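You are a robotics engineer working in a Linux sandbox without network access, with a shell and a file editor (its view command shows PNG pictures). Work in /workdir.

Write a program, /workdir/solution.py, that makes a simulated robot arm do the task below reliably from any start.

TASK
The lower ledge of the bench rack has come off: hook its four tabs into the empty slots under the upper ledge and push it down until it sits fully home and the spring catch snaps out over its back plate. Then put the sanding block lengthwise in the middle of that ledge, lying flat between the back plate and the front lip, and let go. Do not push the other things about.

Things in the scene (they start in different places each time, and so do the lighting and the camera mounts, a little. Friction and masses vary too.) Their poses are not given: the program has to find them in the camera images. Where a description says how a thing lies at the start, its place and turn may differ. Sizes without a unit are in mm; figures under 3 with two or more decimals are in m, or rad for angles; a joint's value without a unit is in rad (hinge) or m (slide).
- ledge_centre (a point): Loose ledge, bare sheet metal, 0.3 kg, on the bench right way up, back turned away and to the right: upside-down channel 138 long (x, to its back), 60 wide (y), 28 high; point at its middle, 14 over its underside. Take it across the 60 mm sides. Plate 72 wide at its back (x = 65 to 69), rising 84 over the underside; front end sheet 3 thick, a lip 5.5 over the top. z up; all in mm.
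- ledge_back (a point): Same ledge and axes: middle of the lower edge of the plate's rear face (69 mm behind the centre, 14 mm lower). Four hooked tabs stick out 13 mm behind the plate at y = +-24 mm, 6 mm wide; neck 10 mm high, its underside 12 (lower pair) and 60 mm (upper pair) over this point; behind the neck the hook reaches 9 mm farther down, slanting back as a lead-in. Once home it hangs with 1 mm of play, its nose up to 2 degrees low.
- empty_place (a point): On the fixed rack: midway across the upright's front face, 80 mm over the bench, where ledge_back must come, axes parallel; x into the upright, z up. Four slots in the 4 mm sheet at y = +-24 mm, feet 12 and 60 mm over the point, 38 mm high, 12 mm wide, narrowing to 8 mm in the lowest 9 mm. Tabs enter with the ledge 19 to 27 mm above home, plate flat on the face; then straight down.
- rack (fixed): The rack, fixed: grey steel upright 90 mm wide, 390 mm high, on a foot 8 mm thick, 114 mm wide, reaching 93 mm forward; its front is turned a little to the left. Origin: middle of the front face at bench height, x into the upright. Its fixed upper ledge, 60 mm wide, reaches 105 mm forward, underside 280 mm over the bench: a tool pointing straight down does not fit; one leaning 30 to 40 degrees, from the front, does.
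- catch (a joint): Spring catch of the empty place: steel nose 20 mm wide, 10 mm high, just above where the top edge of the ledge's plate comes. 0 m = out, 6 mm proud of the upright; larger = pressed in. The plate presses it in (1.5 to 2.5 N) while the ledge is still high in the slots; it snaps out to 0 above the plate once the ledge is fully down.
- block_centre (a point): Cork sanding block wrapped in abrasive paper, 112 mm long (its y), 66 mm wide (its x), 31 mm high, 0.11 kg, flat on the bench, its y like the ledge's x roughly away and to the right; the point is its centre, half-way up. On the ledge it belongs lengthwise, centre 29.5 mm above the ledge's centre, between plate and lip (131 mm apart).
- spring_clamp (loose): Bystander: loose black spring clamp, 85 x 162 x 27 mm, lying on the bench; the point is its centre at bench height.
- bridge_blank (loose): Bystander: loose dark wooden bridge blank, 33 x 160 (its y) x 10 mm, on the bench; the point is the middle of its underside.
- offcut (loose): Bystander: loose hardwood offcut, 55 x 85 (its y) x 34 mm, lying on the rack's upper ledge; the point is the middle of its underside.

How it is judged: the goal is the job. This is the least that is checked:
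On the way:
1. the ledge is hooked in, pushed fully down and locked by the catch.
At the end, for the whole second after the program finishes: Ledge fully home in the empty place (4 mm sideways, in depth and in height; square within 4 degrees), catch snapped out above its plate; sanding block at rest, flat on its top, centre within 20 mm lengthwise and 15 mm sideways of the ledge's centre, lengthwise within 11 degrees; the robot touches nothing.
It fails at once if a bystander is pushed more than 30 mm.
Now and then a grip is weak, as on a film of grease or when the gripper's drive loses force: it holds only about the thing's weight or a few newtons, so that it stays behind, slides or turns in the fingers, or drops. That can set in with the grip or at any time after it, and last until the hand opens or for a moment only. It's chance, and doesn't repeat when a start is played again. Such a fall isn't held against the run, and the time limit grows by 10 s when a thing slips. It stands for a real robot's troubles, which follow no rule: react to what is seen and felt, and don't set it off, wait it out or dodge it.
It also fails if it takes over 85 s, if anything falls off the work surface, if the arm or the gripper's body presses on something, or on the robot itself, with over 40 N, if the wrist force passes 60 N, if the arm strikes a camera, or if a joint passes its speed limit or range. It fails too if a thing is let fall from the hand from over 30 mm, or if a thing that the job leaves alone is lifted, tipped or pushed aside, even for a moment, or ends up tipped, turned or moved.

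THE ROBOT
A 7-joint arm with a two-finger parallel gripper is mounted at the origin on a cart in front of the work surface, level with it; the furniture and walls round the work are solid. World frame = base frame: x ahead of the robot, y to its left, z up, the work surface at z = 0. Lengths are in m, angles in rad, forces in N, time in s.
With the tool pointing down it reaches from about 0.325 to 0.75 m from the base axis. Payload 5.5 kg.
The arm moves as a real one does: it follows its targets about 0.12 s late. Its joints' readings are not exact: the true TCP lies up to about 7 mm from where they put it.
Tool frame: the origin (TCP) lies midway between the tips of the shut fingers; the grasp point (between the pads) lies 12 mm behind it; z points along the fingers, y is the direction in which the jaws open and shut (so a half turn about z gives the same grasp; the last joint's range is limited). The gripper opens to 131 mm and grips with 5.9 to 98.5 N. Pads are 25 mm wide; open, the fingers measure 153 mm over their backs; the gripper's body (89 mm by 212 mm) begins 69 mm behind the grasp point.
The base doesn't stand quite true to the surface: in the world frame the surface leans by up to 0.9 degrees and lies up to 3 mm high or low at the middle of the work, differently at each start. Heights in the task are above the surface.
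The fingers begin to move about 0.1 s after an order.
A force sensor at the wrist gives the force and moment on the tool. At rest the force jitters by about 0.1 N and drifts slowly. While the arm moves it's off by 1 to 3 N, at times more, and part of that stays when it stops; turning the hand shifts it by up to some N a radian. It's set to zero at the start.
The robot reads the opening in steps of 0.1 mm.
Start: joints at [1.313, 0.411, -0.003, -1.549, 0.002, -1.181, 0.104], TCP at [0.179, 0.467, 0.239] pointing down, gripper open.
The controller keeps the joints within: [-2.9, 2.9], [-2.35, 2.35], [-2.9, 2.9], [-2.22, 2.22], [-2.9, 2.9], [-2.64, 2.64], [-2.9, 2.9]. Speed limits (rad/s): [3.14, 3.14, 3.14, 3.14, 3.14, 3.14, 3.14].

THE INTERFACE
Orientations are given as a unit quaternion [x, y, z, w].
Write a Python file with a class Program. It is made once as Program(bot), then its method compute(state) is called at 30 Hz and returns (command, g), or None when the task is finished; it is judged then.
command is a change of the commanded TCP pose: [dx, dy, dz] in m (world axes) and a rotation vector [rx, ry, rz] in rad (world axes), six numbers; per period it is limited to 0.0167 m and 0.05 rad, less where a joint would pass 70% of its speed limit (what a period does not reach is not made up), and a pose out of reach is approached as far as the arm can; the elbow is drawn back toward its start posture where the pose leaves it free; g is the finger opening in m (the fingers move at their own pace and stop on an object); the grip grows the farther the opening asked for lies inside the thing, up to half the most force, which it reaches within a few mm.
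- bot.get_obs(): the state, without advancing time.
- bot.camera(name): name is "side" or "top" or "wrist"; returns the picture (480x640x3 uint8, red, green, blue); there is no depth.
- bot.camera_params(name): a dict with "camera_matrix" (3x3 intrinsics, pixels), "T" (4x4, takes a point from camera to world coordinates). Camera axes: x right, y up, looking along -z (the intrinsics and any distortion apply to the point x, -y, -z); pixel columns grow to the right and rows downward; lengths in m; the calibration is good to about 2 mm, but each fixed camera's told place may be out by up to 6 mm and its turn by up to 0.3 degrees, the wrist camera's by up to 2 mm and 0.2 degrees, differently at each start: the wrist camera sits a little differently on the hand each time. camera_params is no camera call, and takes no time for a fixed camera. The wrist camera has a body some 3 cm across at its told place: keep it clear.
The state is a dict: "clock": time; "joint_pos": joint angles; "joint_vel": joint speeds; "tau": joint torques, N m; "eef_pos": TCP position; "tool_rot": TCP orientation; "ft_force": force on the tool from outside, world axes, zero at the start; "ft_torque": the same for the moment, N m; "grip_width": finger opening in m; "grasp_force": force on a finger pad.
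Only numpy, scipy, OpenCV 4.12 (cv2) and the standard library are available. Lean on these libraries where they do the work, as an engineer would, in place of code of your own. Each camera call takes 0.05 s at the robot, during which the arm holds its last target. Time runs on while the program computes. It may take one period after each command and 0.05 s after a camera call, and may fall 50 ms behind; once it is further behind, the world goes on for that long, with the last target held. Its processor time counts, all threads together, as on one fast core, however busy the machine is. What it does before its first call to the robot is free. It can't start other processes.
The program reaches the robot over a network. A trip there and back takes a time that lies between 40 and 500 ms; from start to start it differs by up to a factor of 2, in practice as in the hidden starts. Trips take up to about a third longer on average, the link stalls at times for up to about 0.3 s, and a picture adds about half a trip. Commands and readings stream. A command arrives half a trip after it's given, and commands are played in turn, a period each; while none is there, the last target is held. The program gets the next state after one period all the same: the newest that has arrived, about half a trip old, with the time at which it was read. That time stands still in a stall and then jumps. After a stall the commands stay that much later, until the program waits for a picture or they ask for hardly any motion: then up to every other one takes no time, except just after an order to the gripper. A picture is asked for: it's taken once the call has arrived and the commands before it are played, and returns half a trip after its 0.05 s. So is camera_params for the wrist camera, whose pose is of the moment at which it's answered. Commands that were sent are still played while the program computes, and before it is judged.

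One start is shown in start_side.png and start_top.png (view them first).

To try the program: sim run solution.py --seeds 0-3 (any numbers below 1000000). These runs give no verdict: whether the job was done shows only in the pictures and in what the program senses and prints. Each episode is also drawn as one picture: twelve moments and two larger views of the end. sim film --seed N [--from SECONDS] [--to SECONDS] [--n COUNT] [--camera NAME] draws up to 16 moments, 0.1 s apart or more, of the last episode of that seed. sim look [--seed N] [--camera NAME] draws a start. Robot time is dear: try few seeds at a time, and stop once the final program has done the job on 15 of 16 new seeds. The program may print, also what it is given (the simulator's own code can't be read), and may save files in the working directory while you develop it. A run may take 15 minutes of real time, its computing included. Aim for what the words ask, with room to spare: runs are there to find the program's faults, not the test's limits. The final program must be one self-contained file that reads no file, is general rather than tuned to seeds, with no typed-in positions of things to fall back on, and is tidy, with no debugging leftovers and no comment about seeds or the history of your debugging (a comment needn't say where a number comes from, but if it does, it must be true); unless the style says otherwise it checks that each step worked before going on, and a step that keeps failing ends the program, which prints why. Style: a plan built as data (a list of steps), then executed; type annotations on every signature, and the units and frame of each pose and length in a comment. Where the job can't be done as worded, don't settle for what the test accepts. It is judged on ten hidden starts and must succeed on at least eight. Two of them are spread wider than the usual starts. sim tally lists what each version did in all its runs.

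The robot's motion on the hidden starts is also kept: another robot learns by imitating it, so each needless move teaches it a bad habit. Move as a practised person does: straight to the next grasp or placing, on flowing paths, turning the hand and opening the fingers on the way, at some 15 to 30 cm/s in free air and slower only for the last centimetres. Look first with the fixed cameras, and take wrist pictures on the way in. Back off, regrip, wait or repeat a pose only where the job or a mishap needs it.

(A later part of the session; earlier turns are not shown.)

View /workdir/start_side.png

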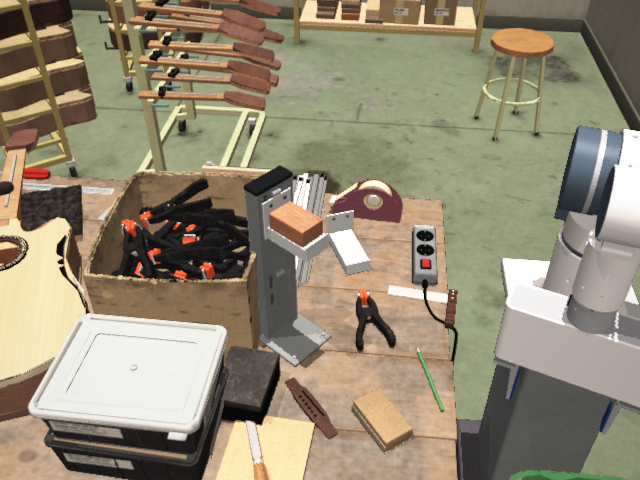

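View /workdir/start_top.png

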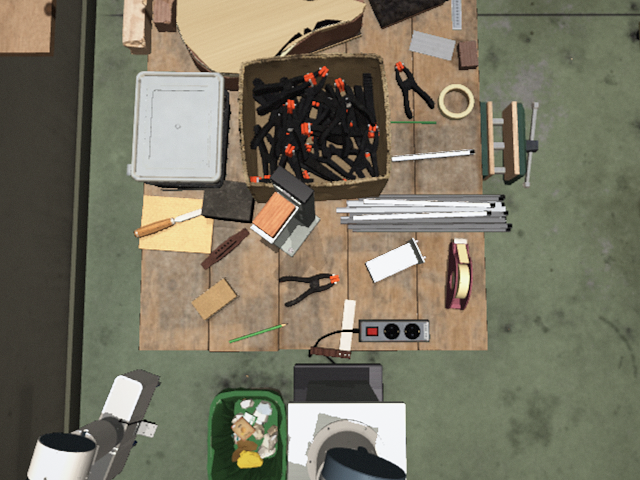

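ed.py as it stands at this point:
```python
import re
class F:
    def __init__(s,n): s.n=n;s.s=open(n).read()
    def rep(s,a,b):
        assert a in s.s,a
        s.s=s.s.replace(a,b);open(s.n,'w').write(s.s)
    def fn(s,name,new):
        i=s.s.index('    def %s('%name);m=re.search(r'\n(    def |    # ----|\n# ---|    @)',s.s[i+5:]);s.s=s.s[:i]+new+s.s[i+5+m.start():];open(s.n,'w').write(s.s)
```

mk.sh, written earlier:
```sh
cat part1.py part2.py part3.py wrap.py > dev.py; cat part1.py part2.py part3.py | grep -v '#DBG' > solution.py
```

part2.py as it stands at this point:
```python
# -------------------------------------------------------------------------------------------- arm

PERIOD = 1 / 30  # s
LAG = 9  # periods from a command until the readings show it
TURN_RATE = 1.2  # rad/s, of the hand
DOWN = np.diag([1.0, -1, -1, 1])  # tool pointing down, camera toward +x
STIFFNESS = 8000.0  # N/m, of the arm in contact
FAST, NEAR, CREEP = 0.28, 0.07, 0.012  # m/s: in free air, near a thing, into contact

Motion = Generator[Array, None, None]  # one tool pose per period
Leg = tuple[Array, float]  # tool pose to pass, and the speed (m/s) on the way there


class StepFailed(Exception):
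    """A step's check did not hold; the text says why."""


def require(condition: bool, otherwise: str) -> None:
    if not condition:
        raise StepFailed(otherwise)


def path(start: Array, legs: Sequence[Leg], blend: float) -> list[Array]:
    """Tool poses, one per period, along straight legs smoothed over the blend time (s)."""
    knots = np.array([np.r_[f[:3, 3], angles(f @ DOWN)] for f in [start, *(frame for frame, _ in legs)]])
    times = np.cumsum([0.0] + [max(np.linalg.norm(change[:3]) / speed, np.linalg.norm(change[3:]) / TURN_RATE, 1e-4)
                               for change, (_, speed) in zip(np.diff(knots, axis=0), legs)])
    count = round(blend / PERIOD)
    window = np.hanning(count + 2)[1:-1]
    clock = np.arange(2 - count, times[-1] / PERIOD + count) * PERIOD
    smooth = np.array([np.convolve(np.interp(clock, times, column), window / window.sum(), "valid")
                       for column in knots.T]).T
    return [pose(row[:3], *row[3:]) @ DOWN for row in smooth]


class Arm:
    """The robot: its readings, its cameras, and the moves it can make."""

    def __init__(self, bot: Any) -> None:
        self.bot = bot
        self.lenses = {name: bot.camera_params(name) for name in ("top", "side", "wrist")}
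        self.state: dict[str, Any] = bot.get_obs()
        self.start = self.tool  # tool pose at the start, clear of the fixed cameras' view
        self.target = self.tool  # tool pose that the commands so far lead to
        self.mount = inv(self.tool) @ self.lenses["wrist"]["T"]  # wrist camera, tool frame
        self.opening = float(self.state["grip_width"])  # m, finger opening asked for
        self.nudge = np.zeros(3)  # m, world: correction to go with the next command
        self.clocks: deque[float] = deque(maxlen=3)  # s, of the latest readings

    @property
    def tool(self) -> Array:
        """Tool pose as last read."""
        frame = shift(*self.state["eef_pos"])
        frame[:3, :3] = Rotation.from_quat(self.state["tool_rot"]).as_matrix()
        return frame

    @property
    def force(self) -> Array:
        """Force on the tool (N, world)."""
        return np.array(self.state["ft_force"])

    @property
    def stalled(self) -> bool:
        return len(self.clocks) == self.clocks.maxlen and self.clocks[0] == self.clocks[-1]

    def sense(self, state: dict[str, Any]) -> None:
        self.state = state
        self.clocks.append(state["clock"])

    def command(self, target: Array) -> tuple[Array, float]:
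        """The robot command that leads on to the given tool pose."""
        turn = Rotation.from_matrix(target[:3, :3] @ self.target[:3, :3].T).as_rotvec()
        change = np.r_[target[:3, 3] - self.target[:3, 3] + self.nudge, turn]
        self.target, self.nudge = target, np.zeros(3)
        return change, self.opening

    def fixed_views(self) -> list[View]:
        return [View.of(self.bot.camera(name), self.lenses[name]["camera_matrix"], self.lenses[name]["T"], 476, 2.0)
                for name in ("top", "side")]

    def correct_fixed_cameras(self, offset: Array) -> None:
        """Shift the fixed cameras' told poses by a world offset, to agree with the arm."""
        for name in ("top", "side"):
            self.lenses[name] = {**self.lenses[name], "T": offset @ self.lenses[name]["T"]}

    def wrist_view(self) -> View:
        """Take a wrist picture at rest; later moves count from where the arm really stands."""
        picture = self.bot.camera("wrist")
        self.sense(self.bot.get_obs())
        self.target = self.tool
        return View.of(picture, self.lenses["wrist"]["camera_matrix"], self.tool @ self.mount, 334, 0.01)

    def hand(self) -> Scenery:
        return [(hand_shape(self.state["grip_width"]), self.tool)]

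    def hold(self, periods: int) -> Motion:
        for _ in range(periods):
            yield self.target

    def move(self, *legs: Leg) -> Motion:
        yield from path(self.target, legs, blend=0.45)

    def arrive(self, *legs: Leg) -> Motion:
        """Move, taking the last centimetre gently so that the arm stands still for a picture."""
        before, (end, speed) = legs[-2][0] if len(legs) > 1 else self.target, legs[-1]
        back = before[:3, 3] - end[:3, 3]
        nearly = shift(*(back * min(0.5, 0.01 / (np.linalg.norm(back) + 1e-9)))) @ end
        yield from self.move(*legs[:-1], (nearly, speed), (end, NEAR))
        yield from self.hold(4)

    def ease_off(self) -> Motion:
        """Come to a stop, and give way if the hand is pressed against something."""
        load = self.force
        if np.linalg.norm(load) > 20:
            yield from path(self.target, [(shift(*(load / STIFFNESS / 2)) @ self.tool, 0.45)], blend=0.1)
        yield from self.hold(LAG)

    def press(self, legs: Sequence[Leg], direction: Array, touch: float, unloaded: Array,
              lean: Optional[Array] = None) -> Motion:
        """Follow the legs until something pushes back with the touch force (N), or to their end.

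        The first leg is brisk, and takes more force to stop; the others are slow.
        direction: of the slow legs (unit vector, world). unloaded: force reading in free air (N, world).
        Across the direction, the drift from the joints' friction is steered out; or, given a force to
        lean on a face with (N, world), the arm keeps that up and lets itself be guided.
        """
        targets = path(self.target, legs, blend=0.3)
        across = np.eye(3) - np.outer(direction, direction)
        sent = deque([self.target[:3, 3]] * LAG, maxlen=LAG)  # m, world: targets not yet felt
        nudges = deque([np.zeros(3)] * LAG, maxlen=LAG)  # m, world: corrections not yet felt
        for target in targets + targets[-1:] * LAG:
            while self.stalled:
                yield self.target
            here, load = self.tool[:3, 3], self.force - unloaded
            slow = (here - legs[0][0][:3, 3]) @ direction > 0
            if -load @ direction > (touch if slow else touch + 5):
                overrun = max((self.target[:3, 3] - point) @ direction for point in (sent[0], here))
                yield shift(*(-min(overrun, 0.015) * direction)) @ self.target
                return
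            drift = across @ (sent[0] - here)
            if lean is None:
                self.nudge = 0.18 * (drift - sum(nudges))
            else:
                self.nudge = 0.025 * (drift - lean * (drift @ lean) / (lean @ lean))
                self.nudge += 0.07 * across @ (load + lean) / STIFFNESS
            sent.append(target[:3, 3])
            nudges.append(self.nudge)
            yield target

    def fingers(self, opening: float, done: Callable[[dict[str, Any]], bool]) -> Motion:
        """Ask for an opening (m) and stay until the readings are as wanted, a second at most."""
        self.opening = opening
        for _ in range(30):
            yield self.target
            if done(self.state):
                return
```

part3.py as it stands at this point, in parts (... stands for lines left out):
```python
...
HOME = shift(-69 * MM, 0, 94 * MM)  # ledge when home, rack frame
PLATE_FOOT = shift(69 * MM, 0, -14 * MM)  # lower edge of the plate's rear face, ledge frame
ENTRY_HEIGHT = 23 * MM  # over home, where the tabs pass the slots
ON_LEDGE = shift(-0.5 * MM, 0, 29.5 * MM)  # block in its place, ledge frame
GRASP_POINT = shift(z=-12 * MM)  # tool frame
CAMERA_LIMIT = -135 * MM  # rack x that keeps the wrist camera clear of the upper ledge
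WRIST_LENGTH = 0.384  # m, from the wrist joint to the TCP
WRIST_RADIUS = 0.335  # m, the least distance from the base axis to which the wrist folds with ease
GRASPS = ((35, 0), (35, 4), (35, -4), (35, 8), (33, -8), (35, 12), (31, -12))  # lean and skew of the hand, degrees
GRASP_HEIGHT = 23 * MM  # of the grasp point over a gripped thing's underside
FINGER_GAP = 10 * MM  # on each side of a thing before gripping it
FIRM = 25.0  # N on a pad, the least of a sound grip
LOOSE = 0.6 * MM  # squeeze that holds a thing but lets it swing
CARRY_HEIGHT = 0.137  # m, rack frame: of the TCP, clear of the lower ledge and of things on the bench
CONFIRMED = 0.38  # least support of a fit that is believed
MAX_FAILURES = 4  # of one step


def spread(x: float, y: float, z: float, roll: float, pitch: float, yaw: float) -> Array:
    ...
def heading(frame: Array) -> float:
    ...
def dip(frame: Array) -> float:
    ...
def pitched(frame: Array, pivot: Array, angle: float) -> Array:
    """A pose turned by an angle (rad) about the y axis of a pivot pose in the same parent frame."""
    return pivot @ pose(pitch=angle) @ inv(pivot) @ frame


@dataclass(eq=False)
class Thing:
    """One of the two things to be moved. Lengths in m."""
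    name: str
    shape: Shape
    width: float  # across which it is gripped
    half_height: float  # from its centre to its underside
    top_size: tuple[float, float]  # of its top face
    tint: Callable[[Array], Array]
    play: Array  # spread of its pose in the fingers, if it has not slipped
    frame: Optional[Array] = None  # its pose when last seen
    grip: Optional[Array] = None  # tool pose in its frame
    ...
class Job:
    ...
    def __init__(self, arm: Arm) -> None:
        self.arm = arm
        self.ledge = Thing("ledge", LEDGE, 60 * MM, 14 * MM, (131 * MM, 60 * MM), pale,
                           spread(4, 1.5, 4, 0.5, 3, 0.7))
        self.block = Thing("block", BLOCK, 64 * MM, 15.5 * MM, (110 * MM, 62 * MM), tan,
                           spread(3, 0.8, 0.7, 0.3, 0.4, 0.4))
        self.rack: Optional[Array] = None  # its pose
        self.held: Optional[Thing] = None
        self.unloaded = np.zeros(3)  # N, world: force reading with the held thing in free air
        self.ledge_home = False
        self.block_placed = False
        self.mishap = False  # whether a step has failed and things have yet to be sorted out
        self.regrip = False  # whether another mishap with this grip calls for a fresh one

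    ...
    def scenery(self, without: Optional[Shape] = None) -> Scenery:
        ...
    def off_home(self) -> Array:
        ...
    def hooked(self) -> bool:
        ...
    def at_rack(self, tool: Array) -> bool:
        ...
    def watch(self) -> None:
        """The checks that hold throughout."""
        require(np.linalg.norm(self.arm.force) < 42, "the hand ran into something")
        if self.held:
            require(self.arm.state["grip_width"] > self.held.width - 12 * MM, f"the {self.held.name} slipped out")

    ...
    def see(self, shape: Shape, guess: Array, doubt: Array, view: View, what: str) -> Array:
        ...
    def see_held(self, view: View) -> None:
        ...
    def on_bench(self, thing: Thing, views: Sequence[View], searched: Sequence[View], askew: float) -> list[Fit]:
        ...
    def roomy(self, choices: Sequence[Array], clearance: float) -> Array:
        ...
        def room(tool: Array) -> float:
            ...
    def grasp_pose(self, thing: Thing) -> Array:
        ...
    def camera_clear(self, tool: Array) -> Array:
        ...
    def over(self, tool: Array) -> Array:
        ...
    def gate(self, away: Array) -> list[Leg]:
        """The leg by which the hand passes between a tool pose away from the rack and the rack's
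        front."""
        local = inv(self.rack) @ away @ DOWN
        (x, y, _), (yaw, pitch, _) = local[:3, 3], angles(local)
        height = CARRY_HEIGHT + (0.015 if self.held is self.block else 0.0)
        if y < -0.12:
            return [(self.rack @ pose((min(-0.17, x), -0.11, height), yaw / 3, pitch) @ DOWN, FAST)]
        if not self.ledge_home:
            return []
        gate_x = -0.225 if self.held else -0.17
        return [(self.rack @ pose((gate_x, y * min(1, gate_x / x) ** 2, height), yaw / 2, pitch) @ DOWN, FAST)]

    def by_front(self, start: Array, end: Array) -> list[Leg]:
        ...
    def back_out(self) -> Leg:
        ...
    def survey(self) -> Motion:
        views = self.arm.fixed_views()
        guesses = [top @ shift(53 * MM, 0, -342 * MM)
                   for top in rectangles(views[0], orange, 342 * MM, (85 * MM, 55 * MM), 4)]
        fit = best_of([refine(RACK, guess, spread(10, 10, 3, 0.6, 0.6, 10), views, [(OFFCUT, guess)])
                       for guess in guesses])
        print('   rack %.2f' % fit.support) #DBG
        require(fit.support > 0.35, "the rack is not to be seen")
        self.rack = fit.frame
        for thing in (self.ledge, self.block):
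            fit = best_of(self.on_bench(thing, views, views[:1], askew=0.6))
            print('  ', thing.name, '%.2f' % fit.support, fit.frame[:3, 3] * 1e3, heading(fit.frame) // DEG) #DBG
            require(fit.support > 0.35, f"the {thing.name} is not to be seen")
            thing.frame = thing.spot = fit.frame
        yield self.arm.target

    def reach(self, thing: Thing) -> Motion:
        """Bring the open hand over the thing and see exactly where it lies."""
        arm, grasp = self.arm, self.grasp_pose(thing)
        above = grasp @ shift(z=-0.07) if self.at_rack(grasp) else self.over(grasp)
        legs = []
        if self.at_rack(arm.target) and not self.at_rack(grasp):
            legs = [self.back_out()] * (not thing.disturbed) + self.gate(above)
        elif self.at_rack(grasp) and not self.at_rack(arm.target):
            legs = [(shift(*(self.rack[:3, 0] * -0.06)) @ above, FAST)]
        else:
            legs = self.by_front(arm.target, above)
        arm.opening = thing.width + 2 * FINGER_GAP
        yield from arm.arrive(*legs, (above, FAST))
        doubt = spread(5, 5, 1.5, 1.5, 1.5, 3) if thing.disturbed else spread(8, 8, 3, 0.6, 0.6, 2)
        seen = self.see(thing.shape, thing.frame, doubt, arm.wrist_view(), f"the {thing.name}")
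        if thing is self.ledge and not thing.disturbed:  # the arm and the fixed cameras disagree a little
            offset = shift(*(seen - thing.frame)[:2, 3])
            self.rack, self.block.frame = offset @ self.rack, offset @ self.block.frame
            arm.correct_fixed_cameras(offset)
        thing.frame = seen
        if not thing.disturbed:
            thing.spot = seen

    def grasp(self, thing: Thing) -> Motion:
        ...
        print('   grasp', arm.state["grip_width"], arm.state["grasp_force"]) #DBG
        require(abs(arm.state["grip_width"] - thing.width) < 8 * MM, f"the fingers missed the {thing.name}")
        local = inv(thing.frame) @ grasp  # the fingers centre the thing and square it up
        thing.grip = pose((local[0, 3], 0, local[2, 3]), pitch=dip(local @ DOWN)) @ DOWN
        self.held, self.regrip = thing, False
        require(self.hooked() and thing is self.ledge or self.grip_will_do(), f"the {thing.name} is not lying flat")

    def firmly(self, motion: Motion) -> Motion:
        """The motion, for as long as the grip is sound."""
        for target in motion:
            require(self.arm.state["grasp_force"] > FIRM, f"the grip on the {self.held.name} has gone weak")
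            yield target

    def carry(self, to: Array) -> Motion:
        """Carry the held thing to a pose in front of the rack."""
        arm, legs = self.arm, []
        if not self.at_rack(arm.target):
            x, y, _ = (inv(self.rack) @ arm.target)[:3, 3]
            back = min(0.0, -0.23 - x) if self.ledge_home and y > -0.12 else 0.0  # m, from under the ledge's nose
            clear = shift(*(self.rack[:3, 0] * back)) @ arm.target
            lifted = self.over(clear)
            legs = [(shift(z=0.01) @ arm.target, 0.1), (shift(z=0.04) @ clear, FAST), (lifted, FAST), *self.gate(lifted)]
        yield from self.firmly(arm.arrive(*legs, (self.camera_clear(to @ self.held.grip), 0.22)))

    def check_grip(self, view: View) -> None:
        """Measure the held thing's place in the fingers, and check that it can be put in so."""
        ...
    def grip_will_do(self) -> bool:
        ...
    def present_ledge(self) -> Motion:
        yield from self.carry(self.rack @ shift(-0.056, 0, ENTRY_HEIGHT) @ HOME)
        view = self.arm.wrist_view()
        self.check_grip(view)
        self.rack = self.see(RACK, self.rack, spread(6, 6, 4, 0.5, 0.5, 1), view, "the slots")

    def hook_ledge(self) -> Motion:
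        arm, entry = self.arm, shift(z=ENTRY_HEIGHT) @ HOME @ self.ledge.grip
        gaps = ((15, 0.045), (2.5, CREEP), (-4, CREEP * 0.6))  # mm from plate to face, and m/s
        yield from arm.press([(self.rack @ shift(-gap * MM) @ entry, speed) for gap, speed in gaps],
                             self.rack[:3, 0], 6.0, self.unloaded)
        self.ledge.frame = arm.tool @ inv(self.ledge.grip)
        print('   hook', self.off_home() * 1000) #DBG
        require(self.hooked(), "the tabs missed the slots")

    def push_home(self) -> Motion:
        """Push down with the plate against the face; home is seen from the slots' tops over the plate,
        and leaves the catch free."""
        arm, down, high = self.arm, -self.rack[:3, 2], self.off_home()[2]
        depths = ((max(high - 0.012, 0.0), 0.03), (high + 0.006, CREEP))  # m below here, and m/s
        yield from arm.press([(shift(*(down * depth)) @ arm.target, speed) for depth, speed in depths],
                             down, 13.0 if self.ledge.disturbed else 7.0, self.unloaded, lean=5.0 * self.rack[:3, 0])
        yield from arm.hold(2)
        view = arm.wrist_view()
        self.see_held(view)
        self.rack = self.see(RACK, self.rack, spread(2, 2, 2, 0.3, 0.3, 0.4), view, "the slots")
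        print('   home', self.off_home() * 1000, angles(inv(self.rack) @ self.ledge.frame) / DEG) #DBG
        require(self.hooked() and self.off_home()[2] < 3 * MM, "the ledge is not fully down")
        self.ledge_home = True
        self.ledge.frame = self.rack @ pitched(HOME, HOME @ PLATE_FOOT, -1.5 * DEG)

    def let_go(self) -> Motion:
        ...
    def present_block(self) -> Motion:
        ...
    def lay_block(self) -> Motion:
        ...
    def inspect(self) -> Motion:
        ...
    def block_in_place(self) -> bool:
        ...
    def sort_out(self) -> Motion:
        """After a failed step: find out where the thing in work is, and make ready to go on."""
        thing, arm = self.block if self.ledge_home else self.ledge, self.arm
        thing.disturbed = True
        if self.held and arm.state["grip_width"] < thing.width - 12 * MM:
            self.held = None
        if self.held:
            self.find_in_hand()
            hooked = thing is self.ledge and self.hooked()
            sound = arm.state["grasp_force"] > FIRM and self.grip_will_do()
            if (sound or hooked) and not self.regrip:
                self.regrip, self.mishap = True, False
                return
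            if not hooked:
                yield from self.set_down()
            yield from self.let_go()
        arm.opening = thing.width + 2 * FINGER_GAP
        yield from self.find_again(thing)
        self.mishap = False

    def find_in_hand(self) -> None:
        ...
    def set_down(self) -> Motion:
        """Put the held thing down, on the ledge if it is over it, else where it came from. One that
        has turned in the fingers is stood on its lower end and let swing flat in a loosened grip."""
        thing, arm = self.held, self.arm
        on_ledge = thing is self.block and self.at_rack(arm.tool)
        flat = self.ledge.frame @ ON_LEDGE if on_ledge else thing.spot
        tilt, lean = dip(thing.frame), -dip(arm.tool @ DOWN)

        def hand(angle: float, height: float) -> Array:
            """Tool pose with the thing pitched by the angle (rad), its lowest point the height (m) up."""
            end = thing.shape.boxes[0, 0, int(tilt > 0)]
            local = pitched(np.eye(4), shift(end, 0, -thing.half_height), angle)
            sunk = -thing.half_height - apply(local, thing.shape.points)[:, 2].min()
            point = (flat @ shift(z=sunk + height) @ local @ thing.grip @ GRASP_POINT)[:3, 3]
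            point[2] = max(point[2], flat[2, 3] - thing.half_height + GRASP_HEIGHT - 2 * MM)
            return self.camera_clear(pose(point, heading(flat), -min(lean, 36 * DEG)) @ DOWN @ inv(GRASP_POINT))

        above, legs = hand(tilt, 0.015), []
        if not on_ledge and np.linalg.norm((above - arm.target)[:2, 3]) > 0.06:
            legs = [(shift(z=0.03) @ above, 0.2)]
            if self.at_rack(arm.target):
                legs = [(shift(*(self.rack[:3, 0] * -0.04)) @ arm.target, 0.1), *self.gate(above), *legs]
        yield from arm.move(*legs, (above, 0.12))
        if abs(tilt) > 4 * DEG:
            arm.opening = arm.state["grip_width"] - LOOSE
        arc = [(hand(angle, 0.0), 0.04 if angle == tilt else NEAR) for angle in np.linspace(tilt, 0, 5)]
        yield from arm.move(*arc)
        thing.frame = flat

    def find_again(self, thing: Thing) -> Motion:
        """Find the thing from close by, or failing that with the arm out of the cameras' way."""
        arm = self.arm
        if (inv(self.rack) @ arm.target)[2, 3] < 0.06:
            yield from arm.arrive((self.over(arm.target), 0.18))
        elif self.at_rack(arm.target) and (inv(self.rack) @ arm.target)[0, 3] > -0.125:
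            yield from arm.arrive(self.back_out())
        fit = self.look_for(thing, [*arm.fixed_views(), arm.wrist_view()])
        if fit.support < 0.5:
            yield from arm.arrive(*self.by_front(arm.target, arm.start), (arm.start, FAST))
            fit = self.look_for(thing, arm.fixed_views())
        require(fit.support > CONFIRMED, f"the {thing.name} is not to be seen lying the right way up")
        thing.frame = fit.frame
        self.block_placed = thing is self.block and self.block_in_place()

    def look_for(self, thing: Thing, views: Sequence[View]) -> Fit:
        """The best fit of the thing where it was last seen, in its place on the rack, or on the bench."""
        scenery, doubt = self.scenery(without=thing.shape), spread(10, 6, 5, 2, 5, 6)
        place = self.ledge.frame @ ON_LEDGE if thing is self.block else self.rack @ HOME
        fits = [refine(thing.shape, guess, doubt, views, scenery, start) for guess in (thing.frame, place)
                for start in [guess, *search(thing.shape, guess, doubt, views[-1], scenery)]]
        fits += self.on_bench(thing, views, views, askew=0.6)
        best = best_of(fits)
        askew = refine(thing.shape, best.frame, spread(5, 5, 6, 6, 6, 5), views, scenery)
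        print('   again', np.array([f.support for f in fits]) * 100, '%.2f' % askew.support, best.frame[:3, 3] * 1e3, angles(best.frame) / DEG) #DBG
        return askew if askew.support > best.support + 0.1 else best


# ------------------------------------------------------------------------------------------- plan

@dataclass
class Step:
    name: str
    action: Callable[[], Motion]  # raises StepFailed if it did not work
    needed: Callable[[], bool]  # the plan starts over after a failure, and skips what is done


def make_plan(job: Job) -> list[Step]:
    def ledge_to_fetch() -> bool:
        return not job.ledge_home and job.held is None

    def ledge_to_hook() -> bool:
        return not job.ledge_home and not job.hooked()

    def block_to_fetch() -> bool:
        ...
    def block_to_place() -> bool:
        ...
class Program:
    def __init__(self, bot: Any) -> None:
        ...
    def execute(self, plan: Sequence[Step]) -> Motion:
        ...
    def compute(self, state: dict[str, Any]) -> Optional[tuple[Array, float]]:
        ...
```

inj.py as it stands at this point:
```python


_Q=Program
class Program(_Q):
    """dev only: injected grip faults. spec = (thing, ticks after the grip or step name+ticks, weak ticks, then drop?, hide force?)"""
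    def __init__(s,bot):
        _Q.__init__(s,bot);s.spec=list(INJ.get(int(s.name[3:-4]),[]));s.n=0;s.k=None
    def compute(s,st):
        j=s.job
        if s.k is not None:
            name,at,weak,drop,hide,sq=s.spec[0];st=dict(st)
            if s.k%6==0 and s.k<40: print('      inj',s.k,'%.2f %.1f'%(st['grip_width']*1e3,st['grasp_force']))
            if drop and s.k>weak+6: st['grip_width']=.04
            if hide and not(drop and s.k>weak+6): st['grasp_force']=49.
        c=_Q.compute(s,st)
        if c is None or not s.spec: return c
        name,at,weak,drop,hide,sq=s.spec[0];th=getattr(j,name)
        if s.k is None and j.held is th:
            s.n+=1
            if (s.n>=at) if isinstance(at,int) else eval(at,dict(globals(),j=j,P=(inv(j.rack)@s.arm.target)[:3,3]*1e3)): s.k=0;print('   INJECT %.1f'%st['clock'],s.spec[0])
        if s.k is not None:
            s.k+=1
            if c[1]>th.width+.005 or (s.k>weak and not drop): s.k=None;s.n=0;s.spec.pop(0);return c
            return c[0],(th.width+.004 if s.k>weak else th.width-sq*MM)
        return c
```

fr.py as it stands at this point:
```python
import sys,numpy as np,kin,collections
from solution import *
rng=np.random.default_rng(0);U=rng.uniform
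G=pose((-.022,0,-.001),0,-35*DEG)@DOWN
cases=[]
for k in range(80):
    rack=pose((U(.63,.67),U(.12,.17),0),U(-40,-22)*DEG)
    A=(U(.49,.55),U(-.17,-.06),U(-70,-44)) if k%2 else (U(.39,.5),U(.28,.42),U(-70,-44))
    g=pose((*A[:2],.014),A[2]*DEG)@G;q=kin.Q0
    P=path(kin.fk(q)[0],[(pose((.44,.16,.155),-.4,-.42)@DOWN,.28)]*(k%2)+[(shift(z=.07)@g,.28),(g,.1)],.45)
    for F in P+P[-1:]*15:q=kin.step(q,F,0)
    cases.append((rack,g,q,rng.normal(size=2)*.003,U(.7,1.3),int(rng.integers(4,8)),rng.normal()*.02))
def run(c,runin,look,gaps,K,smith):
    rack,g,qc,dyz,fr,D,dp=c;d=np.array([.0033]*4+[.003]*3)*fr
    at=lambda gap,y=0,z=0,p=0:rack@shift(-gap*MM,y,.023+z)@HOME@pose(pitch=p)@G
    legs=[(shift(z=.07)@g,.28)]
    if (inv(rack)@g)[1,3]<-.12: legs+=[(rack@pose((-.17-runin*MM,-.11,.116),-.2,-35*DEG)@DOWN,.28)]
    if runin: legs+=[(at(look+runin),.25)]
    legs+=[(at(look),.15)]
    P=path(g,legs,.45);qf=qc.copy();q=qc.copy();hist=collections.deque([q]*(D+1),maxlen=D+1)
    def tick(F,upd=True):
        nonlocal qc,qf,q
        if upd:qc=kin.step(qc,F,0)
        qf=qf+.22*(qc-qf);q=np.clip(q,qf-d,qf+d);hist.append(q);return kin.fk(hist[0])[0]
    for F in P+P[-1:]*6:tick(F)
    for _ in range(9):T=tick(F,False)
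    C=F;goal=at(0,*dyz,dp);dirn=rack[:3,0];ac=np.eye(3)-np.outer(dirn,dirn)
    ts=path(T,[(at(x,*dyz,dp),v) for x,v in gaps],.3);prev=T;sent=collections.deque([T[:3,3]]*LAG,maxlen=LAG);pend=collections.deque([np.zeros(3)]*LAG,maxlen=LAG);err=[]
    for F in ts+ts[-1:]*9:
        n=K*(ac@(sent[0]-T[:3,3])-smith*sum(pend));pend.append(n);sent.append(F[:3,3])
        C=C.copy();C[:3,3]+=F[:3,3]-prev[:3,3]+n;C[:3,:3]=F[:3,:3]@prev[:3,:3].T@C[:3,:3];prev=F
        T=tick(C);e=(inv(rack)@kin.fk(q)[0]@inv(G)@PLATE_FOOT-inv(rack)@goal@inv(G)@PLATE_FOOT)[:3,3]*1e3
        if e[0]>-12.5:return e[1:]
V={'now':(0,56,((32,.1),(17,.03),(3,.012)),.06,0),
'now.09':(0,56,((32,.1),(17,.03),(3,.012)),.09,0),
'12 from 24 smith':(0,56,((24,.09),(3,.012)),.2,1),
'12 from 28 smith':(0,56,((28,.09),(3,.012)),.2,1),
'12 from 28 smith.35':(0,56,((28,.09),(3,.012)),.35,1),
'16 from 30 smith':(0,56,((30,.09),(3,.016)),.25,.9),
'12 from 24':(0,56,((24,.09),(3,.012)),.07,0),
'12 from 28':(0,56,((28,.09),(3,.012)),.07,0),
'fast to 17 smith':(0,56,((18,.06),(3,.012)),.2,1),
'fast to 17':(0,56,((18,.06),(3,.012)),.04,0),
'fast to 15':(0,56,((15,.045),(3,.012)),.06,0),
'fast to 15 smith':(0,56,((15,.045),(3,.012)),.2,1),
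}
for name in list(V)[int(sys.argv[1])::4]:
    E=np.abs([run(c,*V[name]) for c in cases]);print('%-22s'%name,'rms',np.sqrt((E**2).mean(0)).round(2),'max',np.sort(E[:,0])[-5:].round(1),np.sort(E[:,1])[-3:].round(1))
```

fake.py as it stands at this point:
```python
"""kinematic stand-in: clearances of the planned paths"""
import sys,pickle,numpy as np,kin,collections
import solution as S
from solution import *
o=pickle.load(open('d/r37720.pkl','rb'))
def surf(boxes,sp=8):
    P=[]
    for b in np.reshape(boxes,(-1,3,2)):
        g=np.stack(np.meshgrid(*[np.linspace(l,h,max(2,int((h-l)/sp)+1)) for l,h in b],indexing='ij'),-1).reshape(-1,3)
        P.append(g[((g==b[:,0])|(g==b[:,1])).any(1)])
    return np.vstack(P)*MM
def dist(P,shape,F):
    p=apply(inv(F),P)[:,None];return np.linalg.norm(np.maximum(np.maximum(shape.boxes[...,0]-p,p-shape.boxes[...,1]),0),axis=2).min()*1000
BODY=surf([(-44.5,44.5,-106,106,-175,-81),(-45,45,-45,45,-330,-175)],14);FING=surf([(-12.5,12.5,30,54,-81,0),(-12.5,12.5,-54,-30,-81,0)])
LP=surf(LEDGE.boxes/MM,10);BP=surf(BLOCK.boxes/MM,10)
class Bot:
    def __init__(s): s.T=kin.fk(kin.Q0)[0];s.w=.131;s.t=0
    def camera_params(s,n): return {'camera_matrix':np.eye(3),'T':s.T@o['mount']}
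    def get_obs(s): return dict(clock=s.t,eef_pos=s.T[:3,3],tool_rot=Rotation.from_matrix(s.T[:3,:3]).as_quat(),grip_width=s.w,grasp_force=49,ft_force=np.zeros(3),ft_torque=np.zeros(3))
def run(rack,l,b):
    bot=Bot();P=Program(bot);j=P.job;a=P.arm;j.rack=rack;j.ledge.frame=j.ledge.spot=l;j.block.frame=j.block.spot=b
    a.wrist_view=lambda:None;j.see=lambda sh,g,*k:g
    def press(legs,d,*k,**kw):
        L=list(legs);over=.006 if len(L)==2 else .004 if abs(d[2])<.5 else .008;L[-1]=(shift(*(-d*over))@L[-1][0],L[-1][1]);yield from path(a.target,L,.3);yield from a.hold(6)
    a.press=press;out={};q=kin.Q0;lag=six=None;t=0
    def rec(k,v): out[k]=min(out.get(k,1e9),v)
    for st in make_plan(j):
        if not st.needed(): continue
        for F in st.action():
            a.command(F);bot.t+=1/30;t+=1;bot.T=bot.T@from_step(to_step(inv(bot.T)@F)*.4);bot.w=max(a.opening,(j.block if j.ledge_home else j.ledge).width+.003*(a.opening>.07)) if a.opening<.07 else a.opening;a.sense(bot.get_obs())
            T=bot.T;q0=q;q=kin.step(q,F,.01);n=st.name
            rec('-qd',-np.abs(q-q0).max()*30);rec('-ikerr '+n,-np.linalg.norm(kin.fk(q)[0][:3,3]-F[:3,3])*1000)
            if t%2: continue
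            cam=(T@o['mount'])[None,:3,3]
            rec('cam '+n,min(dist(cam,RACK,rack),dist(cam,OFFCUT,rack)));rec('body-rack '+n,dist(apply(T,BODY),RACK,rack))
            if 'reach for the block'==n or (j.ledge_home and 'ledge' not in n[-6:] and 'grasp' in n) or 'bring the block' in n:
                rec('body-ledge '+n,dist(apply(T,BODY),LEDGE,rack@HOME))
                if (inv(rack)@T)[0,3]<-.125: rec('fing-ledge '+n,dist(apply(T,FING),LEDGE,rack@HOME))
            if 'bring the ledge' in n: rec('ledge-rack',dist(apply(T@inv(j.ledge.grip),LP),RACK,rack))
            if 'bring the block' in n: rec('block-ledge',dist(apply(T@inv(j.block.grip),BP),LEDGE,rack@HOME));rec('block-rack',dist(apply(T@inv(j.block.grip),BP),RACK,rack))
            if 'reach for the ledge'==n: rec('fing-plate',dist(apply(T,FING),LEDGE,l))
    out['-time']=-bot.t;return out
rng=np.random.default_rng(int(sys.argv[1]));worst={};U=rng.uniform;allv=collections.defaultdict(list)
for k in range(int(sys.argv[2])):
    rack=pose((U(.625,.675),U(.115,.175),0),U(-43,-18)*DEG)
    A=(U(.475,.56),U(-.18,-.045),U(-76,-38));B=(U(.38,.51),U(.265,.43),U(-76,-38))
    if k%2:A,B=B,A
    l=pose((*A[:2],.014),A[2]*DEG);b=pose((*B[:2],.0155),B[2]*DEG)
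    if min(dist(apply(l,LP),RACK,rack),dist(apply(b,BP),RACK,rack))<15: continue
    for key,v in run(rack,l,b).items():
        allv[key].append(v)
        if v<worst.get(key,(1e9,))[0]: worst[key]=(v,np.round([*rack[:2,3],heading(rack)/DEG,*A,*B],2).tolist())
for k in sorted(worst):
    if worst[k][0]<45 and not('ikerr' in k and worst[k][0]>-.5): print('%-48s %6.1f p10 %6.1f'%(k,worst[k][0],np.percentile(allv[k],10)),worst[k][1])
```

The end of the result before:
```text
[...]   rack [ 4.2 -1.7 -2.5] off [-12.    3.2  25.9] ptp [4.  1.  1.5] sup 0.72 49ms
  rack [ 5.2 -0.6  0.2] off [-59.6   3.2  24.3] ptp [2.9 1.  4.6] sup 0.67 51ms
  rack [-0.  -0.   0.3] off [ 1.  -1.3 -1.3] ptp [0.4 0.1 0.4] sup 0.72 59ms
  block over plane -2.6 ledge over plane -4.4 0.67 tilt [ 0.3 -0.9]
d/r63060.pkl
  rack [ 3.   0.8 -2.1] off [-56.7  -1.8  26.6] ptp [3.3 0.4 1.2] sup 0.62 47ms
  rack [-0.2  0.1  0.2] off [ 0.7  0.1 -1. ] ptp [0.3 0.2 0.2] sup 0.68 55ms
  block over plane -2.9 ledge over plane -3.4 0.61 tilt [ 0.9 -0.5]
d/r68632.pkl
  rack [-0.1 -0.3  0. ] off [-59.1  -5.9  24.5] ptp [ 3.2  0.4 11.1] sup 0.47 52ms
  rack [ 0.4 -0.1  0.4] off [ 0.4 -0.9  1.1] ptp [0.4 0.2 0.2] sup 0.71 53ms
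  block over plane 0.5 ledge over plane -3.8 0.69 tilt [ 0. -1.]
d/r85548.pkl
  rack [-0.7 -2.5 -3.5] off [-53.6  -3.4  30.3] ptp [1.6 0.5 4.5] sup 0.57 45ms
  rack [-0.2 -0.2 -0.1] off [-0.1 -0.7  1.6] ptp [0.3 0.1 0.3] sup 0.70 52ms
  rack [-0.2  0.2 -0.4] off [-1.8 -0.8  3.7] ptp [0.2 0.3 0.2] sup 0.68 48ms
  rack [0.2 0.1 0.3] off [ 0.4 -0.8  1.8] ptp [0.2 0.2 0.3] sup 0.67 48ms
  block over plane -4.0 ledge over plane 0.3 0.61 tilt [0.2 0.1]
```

```bash
cd /workdir; python3 - <<'E'
from ed import F
f=F('part2.py')
f.rep('''    @property
    def stalled''','''    @property
    def moment(self) -> float:
        """Moment (N m) at the wrist about the jaws' axis, positive for a load on the leaning tool."""
        return -float(self.tool[:3, 1] @ self.state["ft_torque"])

    @property
    def stalled''')
f=F('part3.py')
f.rep("shift(-0.056, 0, ENTRY_HEIGHT)","shift(-0.042, 0, ENTRY_HEIGHT)")
f.rep("((15, 0.045), (2.5","((15, 0.04), (2.5")
f.rep("spread(2, 2, 2, 0.3, 0.3, 0.4), view","spread(2, 2, 3, 0.3, 0.3, 0.4), view")
f.rep("else self.over(grasp)\n","else self.over(grasp, thing.look_back)\n")
f.fn('over','''    def over(self, tool: Array, back: float = 0.0) -> Array:
        """A tool pose raised 7 cm and drawn back (m), and turned where that gives it more room."""
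        yaw = heading(tool @ DOWN)
        raised = tool[:3, 3] + [-back * np.cos(yaw), -back * np.sin(yaw), 0.07]
        return self.roomy([pose(raised, turn * DEG) @ shift(*-tool[:3, 3]) @ tool
                           for turn in (0, 5, -5, 10, -10, 15, -15, 20)], 75 * MM)
''')
f.rep('''    frame: Optional[Array] = None  # its pose when last seen
''','''    look_back: float  # how far behind its grasp the hand looks from, to see enough of it
    least_load: Optional[float]  # N m at the wrist when it is borne fully; None if too light to tell
    frame: Optional[Array] = None  # its pose when last seen
''')
f.rep("spread(4, 1.5, 4, 0.5, 3, 0.7))","spread(4, 1.5, 4, 0.5, 3, 0.7), look_back=0.0, least_load=0.37)")
f.rep("spread(3, 0.8, 0.7, 0.3, 0.4, 0.4))","spread(3, 0.8, 0.7, 0.3, 0.4, 0.4), look_back=24 * MM, least_load=None)")
f.rep('''        self.ledge_home = False
''','''        self.empty_moment = 0.0  # N m: moment reading with the empty hand in free air
        self.first_views: list[View] = []  # of the scene at the start
        self.ledge_home = False
''')
f.rep("        views = self.arm.fixed_views()\n        guesses","        views = self.first_views = self.arm.fixed_views()\n        guesses")
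f.rep('''        thing.frame = seen
        if not''','''        thing.frame, self.empty_moment = seen, arm.moment
        if not''')
f.rep("        height = CARRY_HEIGHT + (0.015 if self.held is self.block else 0.0)\n","        height = CARRY_HEIGHT + (0.015 if self.held else 0.0)\n")
f.fn('firmly','''    def firmly(self, motion: Motion) -> Motion:
        """The motion, for as long as the grip is sound. A thing that is being lifted must be felt
        with its whole weight; else it is turning in the fingers, with one end left on the bench."""
        arm, thing, loads = self.arm, self.held, []
        lifting, start = thing.least_load is not None and not self.regrip and arm.target[2, 3] < 0.04, arm.tool[2, 3]
        for target in motion:
            require(arm.state["grasp_force"] > FIRM, f"the grip on the {thing.name} has gone weak")
            if lifting and arm.tool[2, 3] > start + 6 * MM and not arm.stalled:
                loads.append(arm.moment - self.empty_moment)
                lifting = len(loads) < 5
                if not lifting: print('   load', np.array(loads) * 100) #DBG
                require(lifting or np.mean(loads) > thing.least_load, f"the {thing.name} feels too light")
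            yield target
''')
f.rep("legs = [(shift(z=0.01) @ arm.target, 0.1), (shift(z=0.04) @ clear, FAST), (lifted, FAST), *self.gate(lifted)]",
"legs = [(shift(z=0.02) @ arm.target, 0.1), (shift(z=0.045) @ clear, 0.18), (lifted, FAST), *self.gate(lifted)]")
f.rep("LOOSE = 0.6 * MM","LOOSE = 0.25 * MM")
f.rep('''            legs = [(shift(z=0.03) @ above, 0.2)]
            if self.at_rack(arm.target):
                legs = [(shift(*(self.rack[:3, 0] * -0.04)) @ arm.target, 0.1), *self.gate(above), *legs]
''','''            high = shift(z=0.035) @ above
            ways = [arm.target]
            if self.at_rack(arm.target):
                ways = [shift(*(self.rack[:3, 0] * -0.05)) @ arm.target, *(tool for tool, _ in self.gate(above))]
            legs = [(shift(z=max(0.0, high[2, 3] - tool[2, 3])) @ tool, 0.18) for tool in [*ways, high]]
''')
f.rep('''        if self.held and arm.state["grip_width"] < thing.width - 12 * MM:
            self.held = None
''','''        if self.held and arm.state["grip_width"] < thing.width - 12 * MM:
            self.held = None
''')
f.rep('''        if self.held:
            require(self.arm.state["grip_width"] > self.held.width - 12 * MM, f"the {self.held.name} slipped out")''','''        if self.held and self.arm.state["grip_width"] < self.held.width - 12 * MM:
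            thing, self.held = self.held, None
            thing.frame = self.arm.tool @ inv(thing.grip)
            raise StepFailed(f"the {thing.name} slipped out")''')
f.rep('''        if self.held and arm.state["grip_width"] < thing.width - 12 * MM:
            self.held = None
''','''        self.watch_grip()
''') if 0 else None
f.fn('look_for','''    def look_for(self, thing: Thing, views: Sequence[View]) -> Fit:
        """The best fit of the thing: where it was last, on end below that, in its place on the rack,
        or flat anywhere on the bench. What looked the same at the start is something else."""
        scenery, doubt = self.scenery(without=thing.shape), spread(10, 6, 5, 2, 5, 6)
        place = self.ledge.frame @ ON_LEDGE if thing is self.block else self.rack @ HOME
        fits = [refine(thing.shape, guess, doubt, views, scenery, start) for guess in (thing.frame, place)
                for start in [guess, *search(thing.shape, guess, doubt, views[-1], scenery)]]
        x, y, _ = (thing.frame @ shift(-0.03))[:3, 3]
        for turn in np.arange(-30, 31, 15) * DEG:
            height = thing.spot[2, 3] - thing.half_height + thing.shape.boxes[:, 0, 1].max()
            guess, doubt = pose((x, y, height), heading(thing.frame) + turn, 90 * DEG), spread(1.5, 25, 25, 6, 2, 1)
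            fits += [refine(thing.shape, guess, doubt, views, scenery, start)
                     for view in views[:2] for start in search(thing.shape, guess, doubt, view, scenery)[:1]]
        fits += self.on_bench(thing, views, views, askew=0.6)
        print('   again', np.array([f.support for f in fits]) * 100) #DBG
        for fit in sorted(fits, key=lambda fit: -fit.support)[:8]:
            before = refine(thing.shape, fit.frame, spread(8, 8, 3, 1, 1, 1), self.first_views, [(RACK, self.rack)])
            print('      %.2f %.2f' % (fit.support, before.support), fit.frame[:3, 3] * 1e3, heading(fit.frame) // DEG, dip(fit.frame) // DEG) #DBG
            if np.linalg.norm((fit.frame - thing.spot)[:3, 3]) < 0.04 or before.support < fit.support - 0.1:
                askew = refine(thing.shape, fit.frame, spread(5, 5, 6, 6, 6, 5), views, scenery)
                return askew if askew.support > fit.support + 0.1 else fit
        return best_of([])

''')
f.rep('''require(fit.support > CONFIRMED, f"the {thing.name} is not to be seen lying the right way up")''','''require(fit.support > 0.45, f"the {thing.name} is not to be seen lying so that it can be gripped")''')
f.rep('''        if fit.support < 0.5:
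            yield from arm.arrive(*self.by_front(arm.target, arm.start), (arm.start, FAST))
''','''        if fit.support < 0.55:
            if np.linalg.norm((arm.target - arm.start)[:3, 3]) > 0.05:
                up = shift(*(self.rack[:3, 0] * -0.04)) @ shift(z=max(0.0, 0.17 - arm.target[2, 3])) @ arm.target
                ways = [(shift(z=max(0.0, 0.18 - tool[2, 3])) @ tool, FAST) for tool, _ in self.by_front(up, arm.start)]
                yield from arm.arrive((up, 0.2), *ways, (arm.start, FAST))
''')
f=F('inj.py')
f.rep("            if drop and s.k>weak+6: st","            if (drop and s.k>weak+6) or (s.k>15 and st['grasp_force']<.1 and j.arm.opening<.05): st")
f.rep("            if c[1]>th.width+.005 or","            if c[1]>th.width+.005 or j.held is None or")
f=F('fr.py')
i=f.s.index("V={");j=f.s.index("for name in")
f.rep(f.s[i:j],'''V={'42 .04':(0,42,((15,.04),(3,.012)),.18,1),'42 .03':(0,42,((15,.03),(3,.012)),.18,1),'42 .03 runin':(20,42,((15,.03),(3,.012)),.18,1),'42 .04 runin':(20,42,((15,.04),(3,.012)),.18,1)}
''')
f.rep("-.11,.116)","-.11,.152)")
E
sh mk.sh; for i in 0 1 2 3; do OMP_NUM_THREADS=1 python3 fr.py $i & done; wait;  for i in 0 1 2; do (OMP_NUM_THREADS=1 python3 fake.py $i 60 2>&1| grep -E 'rror|ikerr|qd|ledge-rack|block-ledge|body-rack (reach|bring|grasp)|fing-ledge re' > /tmp/f$i) & done; wait; cat /tmp/f[012]
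```

```text
42 .04 runin           rms [0.74 0.81] max [1.5 1.5 1.9 2.2 2.3] [2.5 2.6 2.7]
42 .03 runin           rms [0.57 0.67] max [1.1 1.2 1.4 1.8 2.1] [1.8 2.7 2.7]
42 .04                 rms [0.71 0.78] max [1.3 1.4 1.5 2.  2.5] [2.2 2.4 2.9]
42 .03                 rms [0.52 0.77] max [1.  1.1 1.1 1.5 1.8] [2.6 3.2 3.5]
```

```bash
cd /workdir; sed -i 's/((15, 0.04), (2.5/((15, 0.035), (2.5/' part3.py; sh mk.sh; sed -i 's/j.rack=rack;/j.rack=rack;j.ledge.least_load=None;/' fake.py;  for i in 0 1 2; do (OMP_NUM_THREADS=1 python3 fake.py $i 60 2>&1| grep -E 'rror|Fail|ikerr|qd|ledge-rack|block-ledge|body-rack (reach|bring|grasp)|fing-ledge re' > /tmp/f$i) & done; wait; cat /tmp/f[012]
```

```text
-ikerr reach for the block                         -2.1 p10   -0.0 [0.67, 0.17, -41.79, 0.46, 0.3, -71.53, 0.49, -0.09, -46.02]
-qd                                                -1.6 p10   -1.5 [0.63, 0.15, -25.59, 0.5, 0.32, -66.92, 0.49, -0.14, -48.8]
block-ledge                                        11.6 p10   17.2 [0.66, 0.13, -38.61, 0.53, -0.13, -63.46, 0.5, 0.3, -56.54]
body-rack bring the block over the ledge           23.4 p10   29.2 [0.63, 0.12, -20.91, 0.45, 0.27, -48.91, 0.54, -0.1, -67.55]
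body-rack bring the ledge before the slots         26.4 p10   29.1 [0.66, 0.13, -38.61, 0.53, -0.13, -63.46, 0.5, 0.3, -56.54]
body-rack grasp the block                          24.4 p10   55.3 [0.63, 0.12, -20.91, 0.45, 0.27, -48.91, 0.54, -0.1, -67.55]
body-rack grasp the ledge                          32.8 p10   67.3 [0.63, 0.12, -32.15, 0.54, -0.1, -63.68, 0.47, 0.34, -38.02]
body-rack reach for the block                      16.3 p10   29.9 [0.64, 0.15, -18.36, 0.49, 0.42, -66.05, 0.51, -0.07, -72.91]
body-rack reach for the ledge                      19.1 p10   44.7 [0.63, 0.16, -27.64, 0.48, -0.08, -75.39, 0.48, 0.35, -40.69]
fing-ledge reach for the block                     15.1 p10   17.0 [0.66, 0.13, -41.98, 0.48, -0.07, -41.32, 0.46, 0.39, -55.34]
ledge-rack                                         21.5 p10   29.0 [0.63, 0.14, -24.4, 0.47, 0.28, -60.99, 0.49, -0.13, -73.61]
-qd                                                -1.6 p10   -1.4 [0.66, 0.15, -20.06, 0.44, 0.3, -70.96, 0.53, -0.11, -73.07]
block-ledge                                        11.0 p10   17.2 [0.65, 0.17, -39.4, 0.56, -0.14, -59.91, 0.49, 0.33, -55.12]
body-rack bring the block over the ledge           20.9 p10   27.0 [0.63, 0.14, -40.7, 0.48, 0.39, -41.22, 0.53, -0.1, -74.78]
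body-rack bring the ledge before the slots         14.3 p10   25.0 [0.63, 0.13, -18.21, 0.54, -0.06, -74.12, 0.47, 0.34, -60.18]
body-rack grasp the block                          26.2 p10   66.8 [0.63, 0.14, -40.7, 0.48, 0.39, -41.22, 0.53, -0.1, -74.78]
body-rack grasp the ledge                          25.6 p10   57.4 [0.63, 0.13, -18.21, 0.54, -0.06, -74.12, 0.47, 0.34, -60.18]
body-rack reach for the block                      21.2 p10   29.2 [0.63, 0.14, -40.7, 0.48, 0.39, -41.22, 0.53, -0.1, -74.78]
body-rack reach for the ledge                      12.2 p10   38.6 [0.63, 0.13, -18.21, 0.54, -0.06, -74.12, 0.47, 0.34, -60.18]
fing-ledge reach for the block                      8.4 p10   16.5 [0.67, 0.14, -28.26, 0.48, -0.09, -41.07, 0.49, 0.41, -50.91]
ledge-rack                                         20.5 p10   29.0 [0.66, 0.17, -35.95, 0.51, 0.29, -57.68, 0.49, -0.09, -45.41]
-ikerr reach for the block                         -4.1 p10   -0.0 [0.63, 0.16, -38.49, 0.43, 0.37, -67.75, 0.5, -0.17, -47.29]
-qd                                                -1.6 p10   -1.4 [0.65, 0.12, -22.71, 0.51, 0.28, -59.42, 0.5, -0.14, -49.69]
block-ledge                                         4.9 p10   15.1 [0.66, 0.17, -40.21, 0.49, -0.17, -44.49, 0.51, 0.27, -46.01]
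body-rack bring the block over the ledge           13.9 p10   28.7 [0.65, 0.13, -20.66, 0.44, 0.34, -49.04, 0.5, -0.05, -71.85]
body-rack bring the ledge before the slots         22.2 p10   31.5 [0.64, 0.17, -28.2, 0.54, -0.13, -68.55, 0.4, 0.29, -53.06]
body-rack grasp the block                          27.0 p10   82.9 [0.65, 0.13, -20.66, 0.44, 0.34, -49.04, 0.5, -0.05, -71.85]
body-rack reach for the block                       4.0 p10   33.1 [0.65, 0.13, -20.66, 0.44, 0.34, -49.04, 0.5, -0.05, -71.85]
body-rack reach for the ledge                      16.6 p10   35.6 [0.63, 0.15, -26.08, 0.49, -0.1, -70.57, 0.42, 0.33, -52.46]
fing-ledge reach for the block                     11.4 p10   17.2 [0.66, 0.17, -40.21, 0.49, -0.17, -44.49, 0.51, 0.27, -46.01]
ledge-rack                                         18.8 p10   29.0 [0.64, 0.17, -23.39, 0.49, 0.28, -73.82, 0.48, -0.14, -75.63]
```

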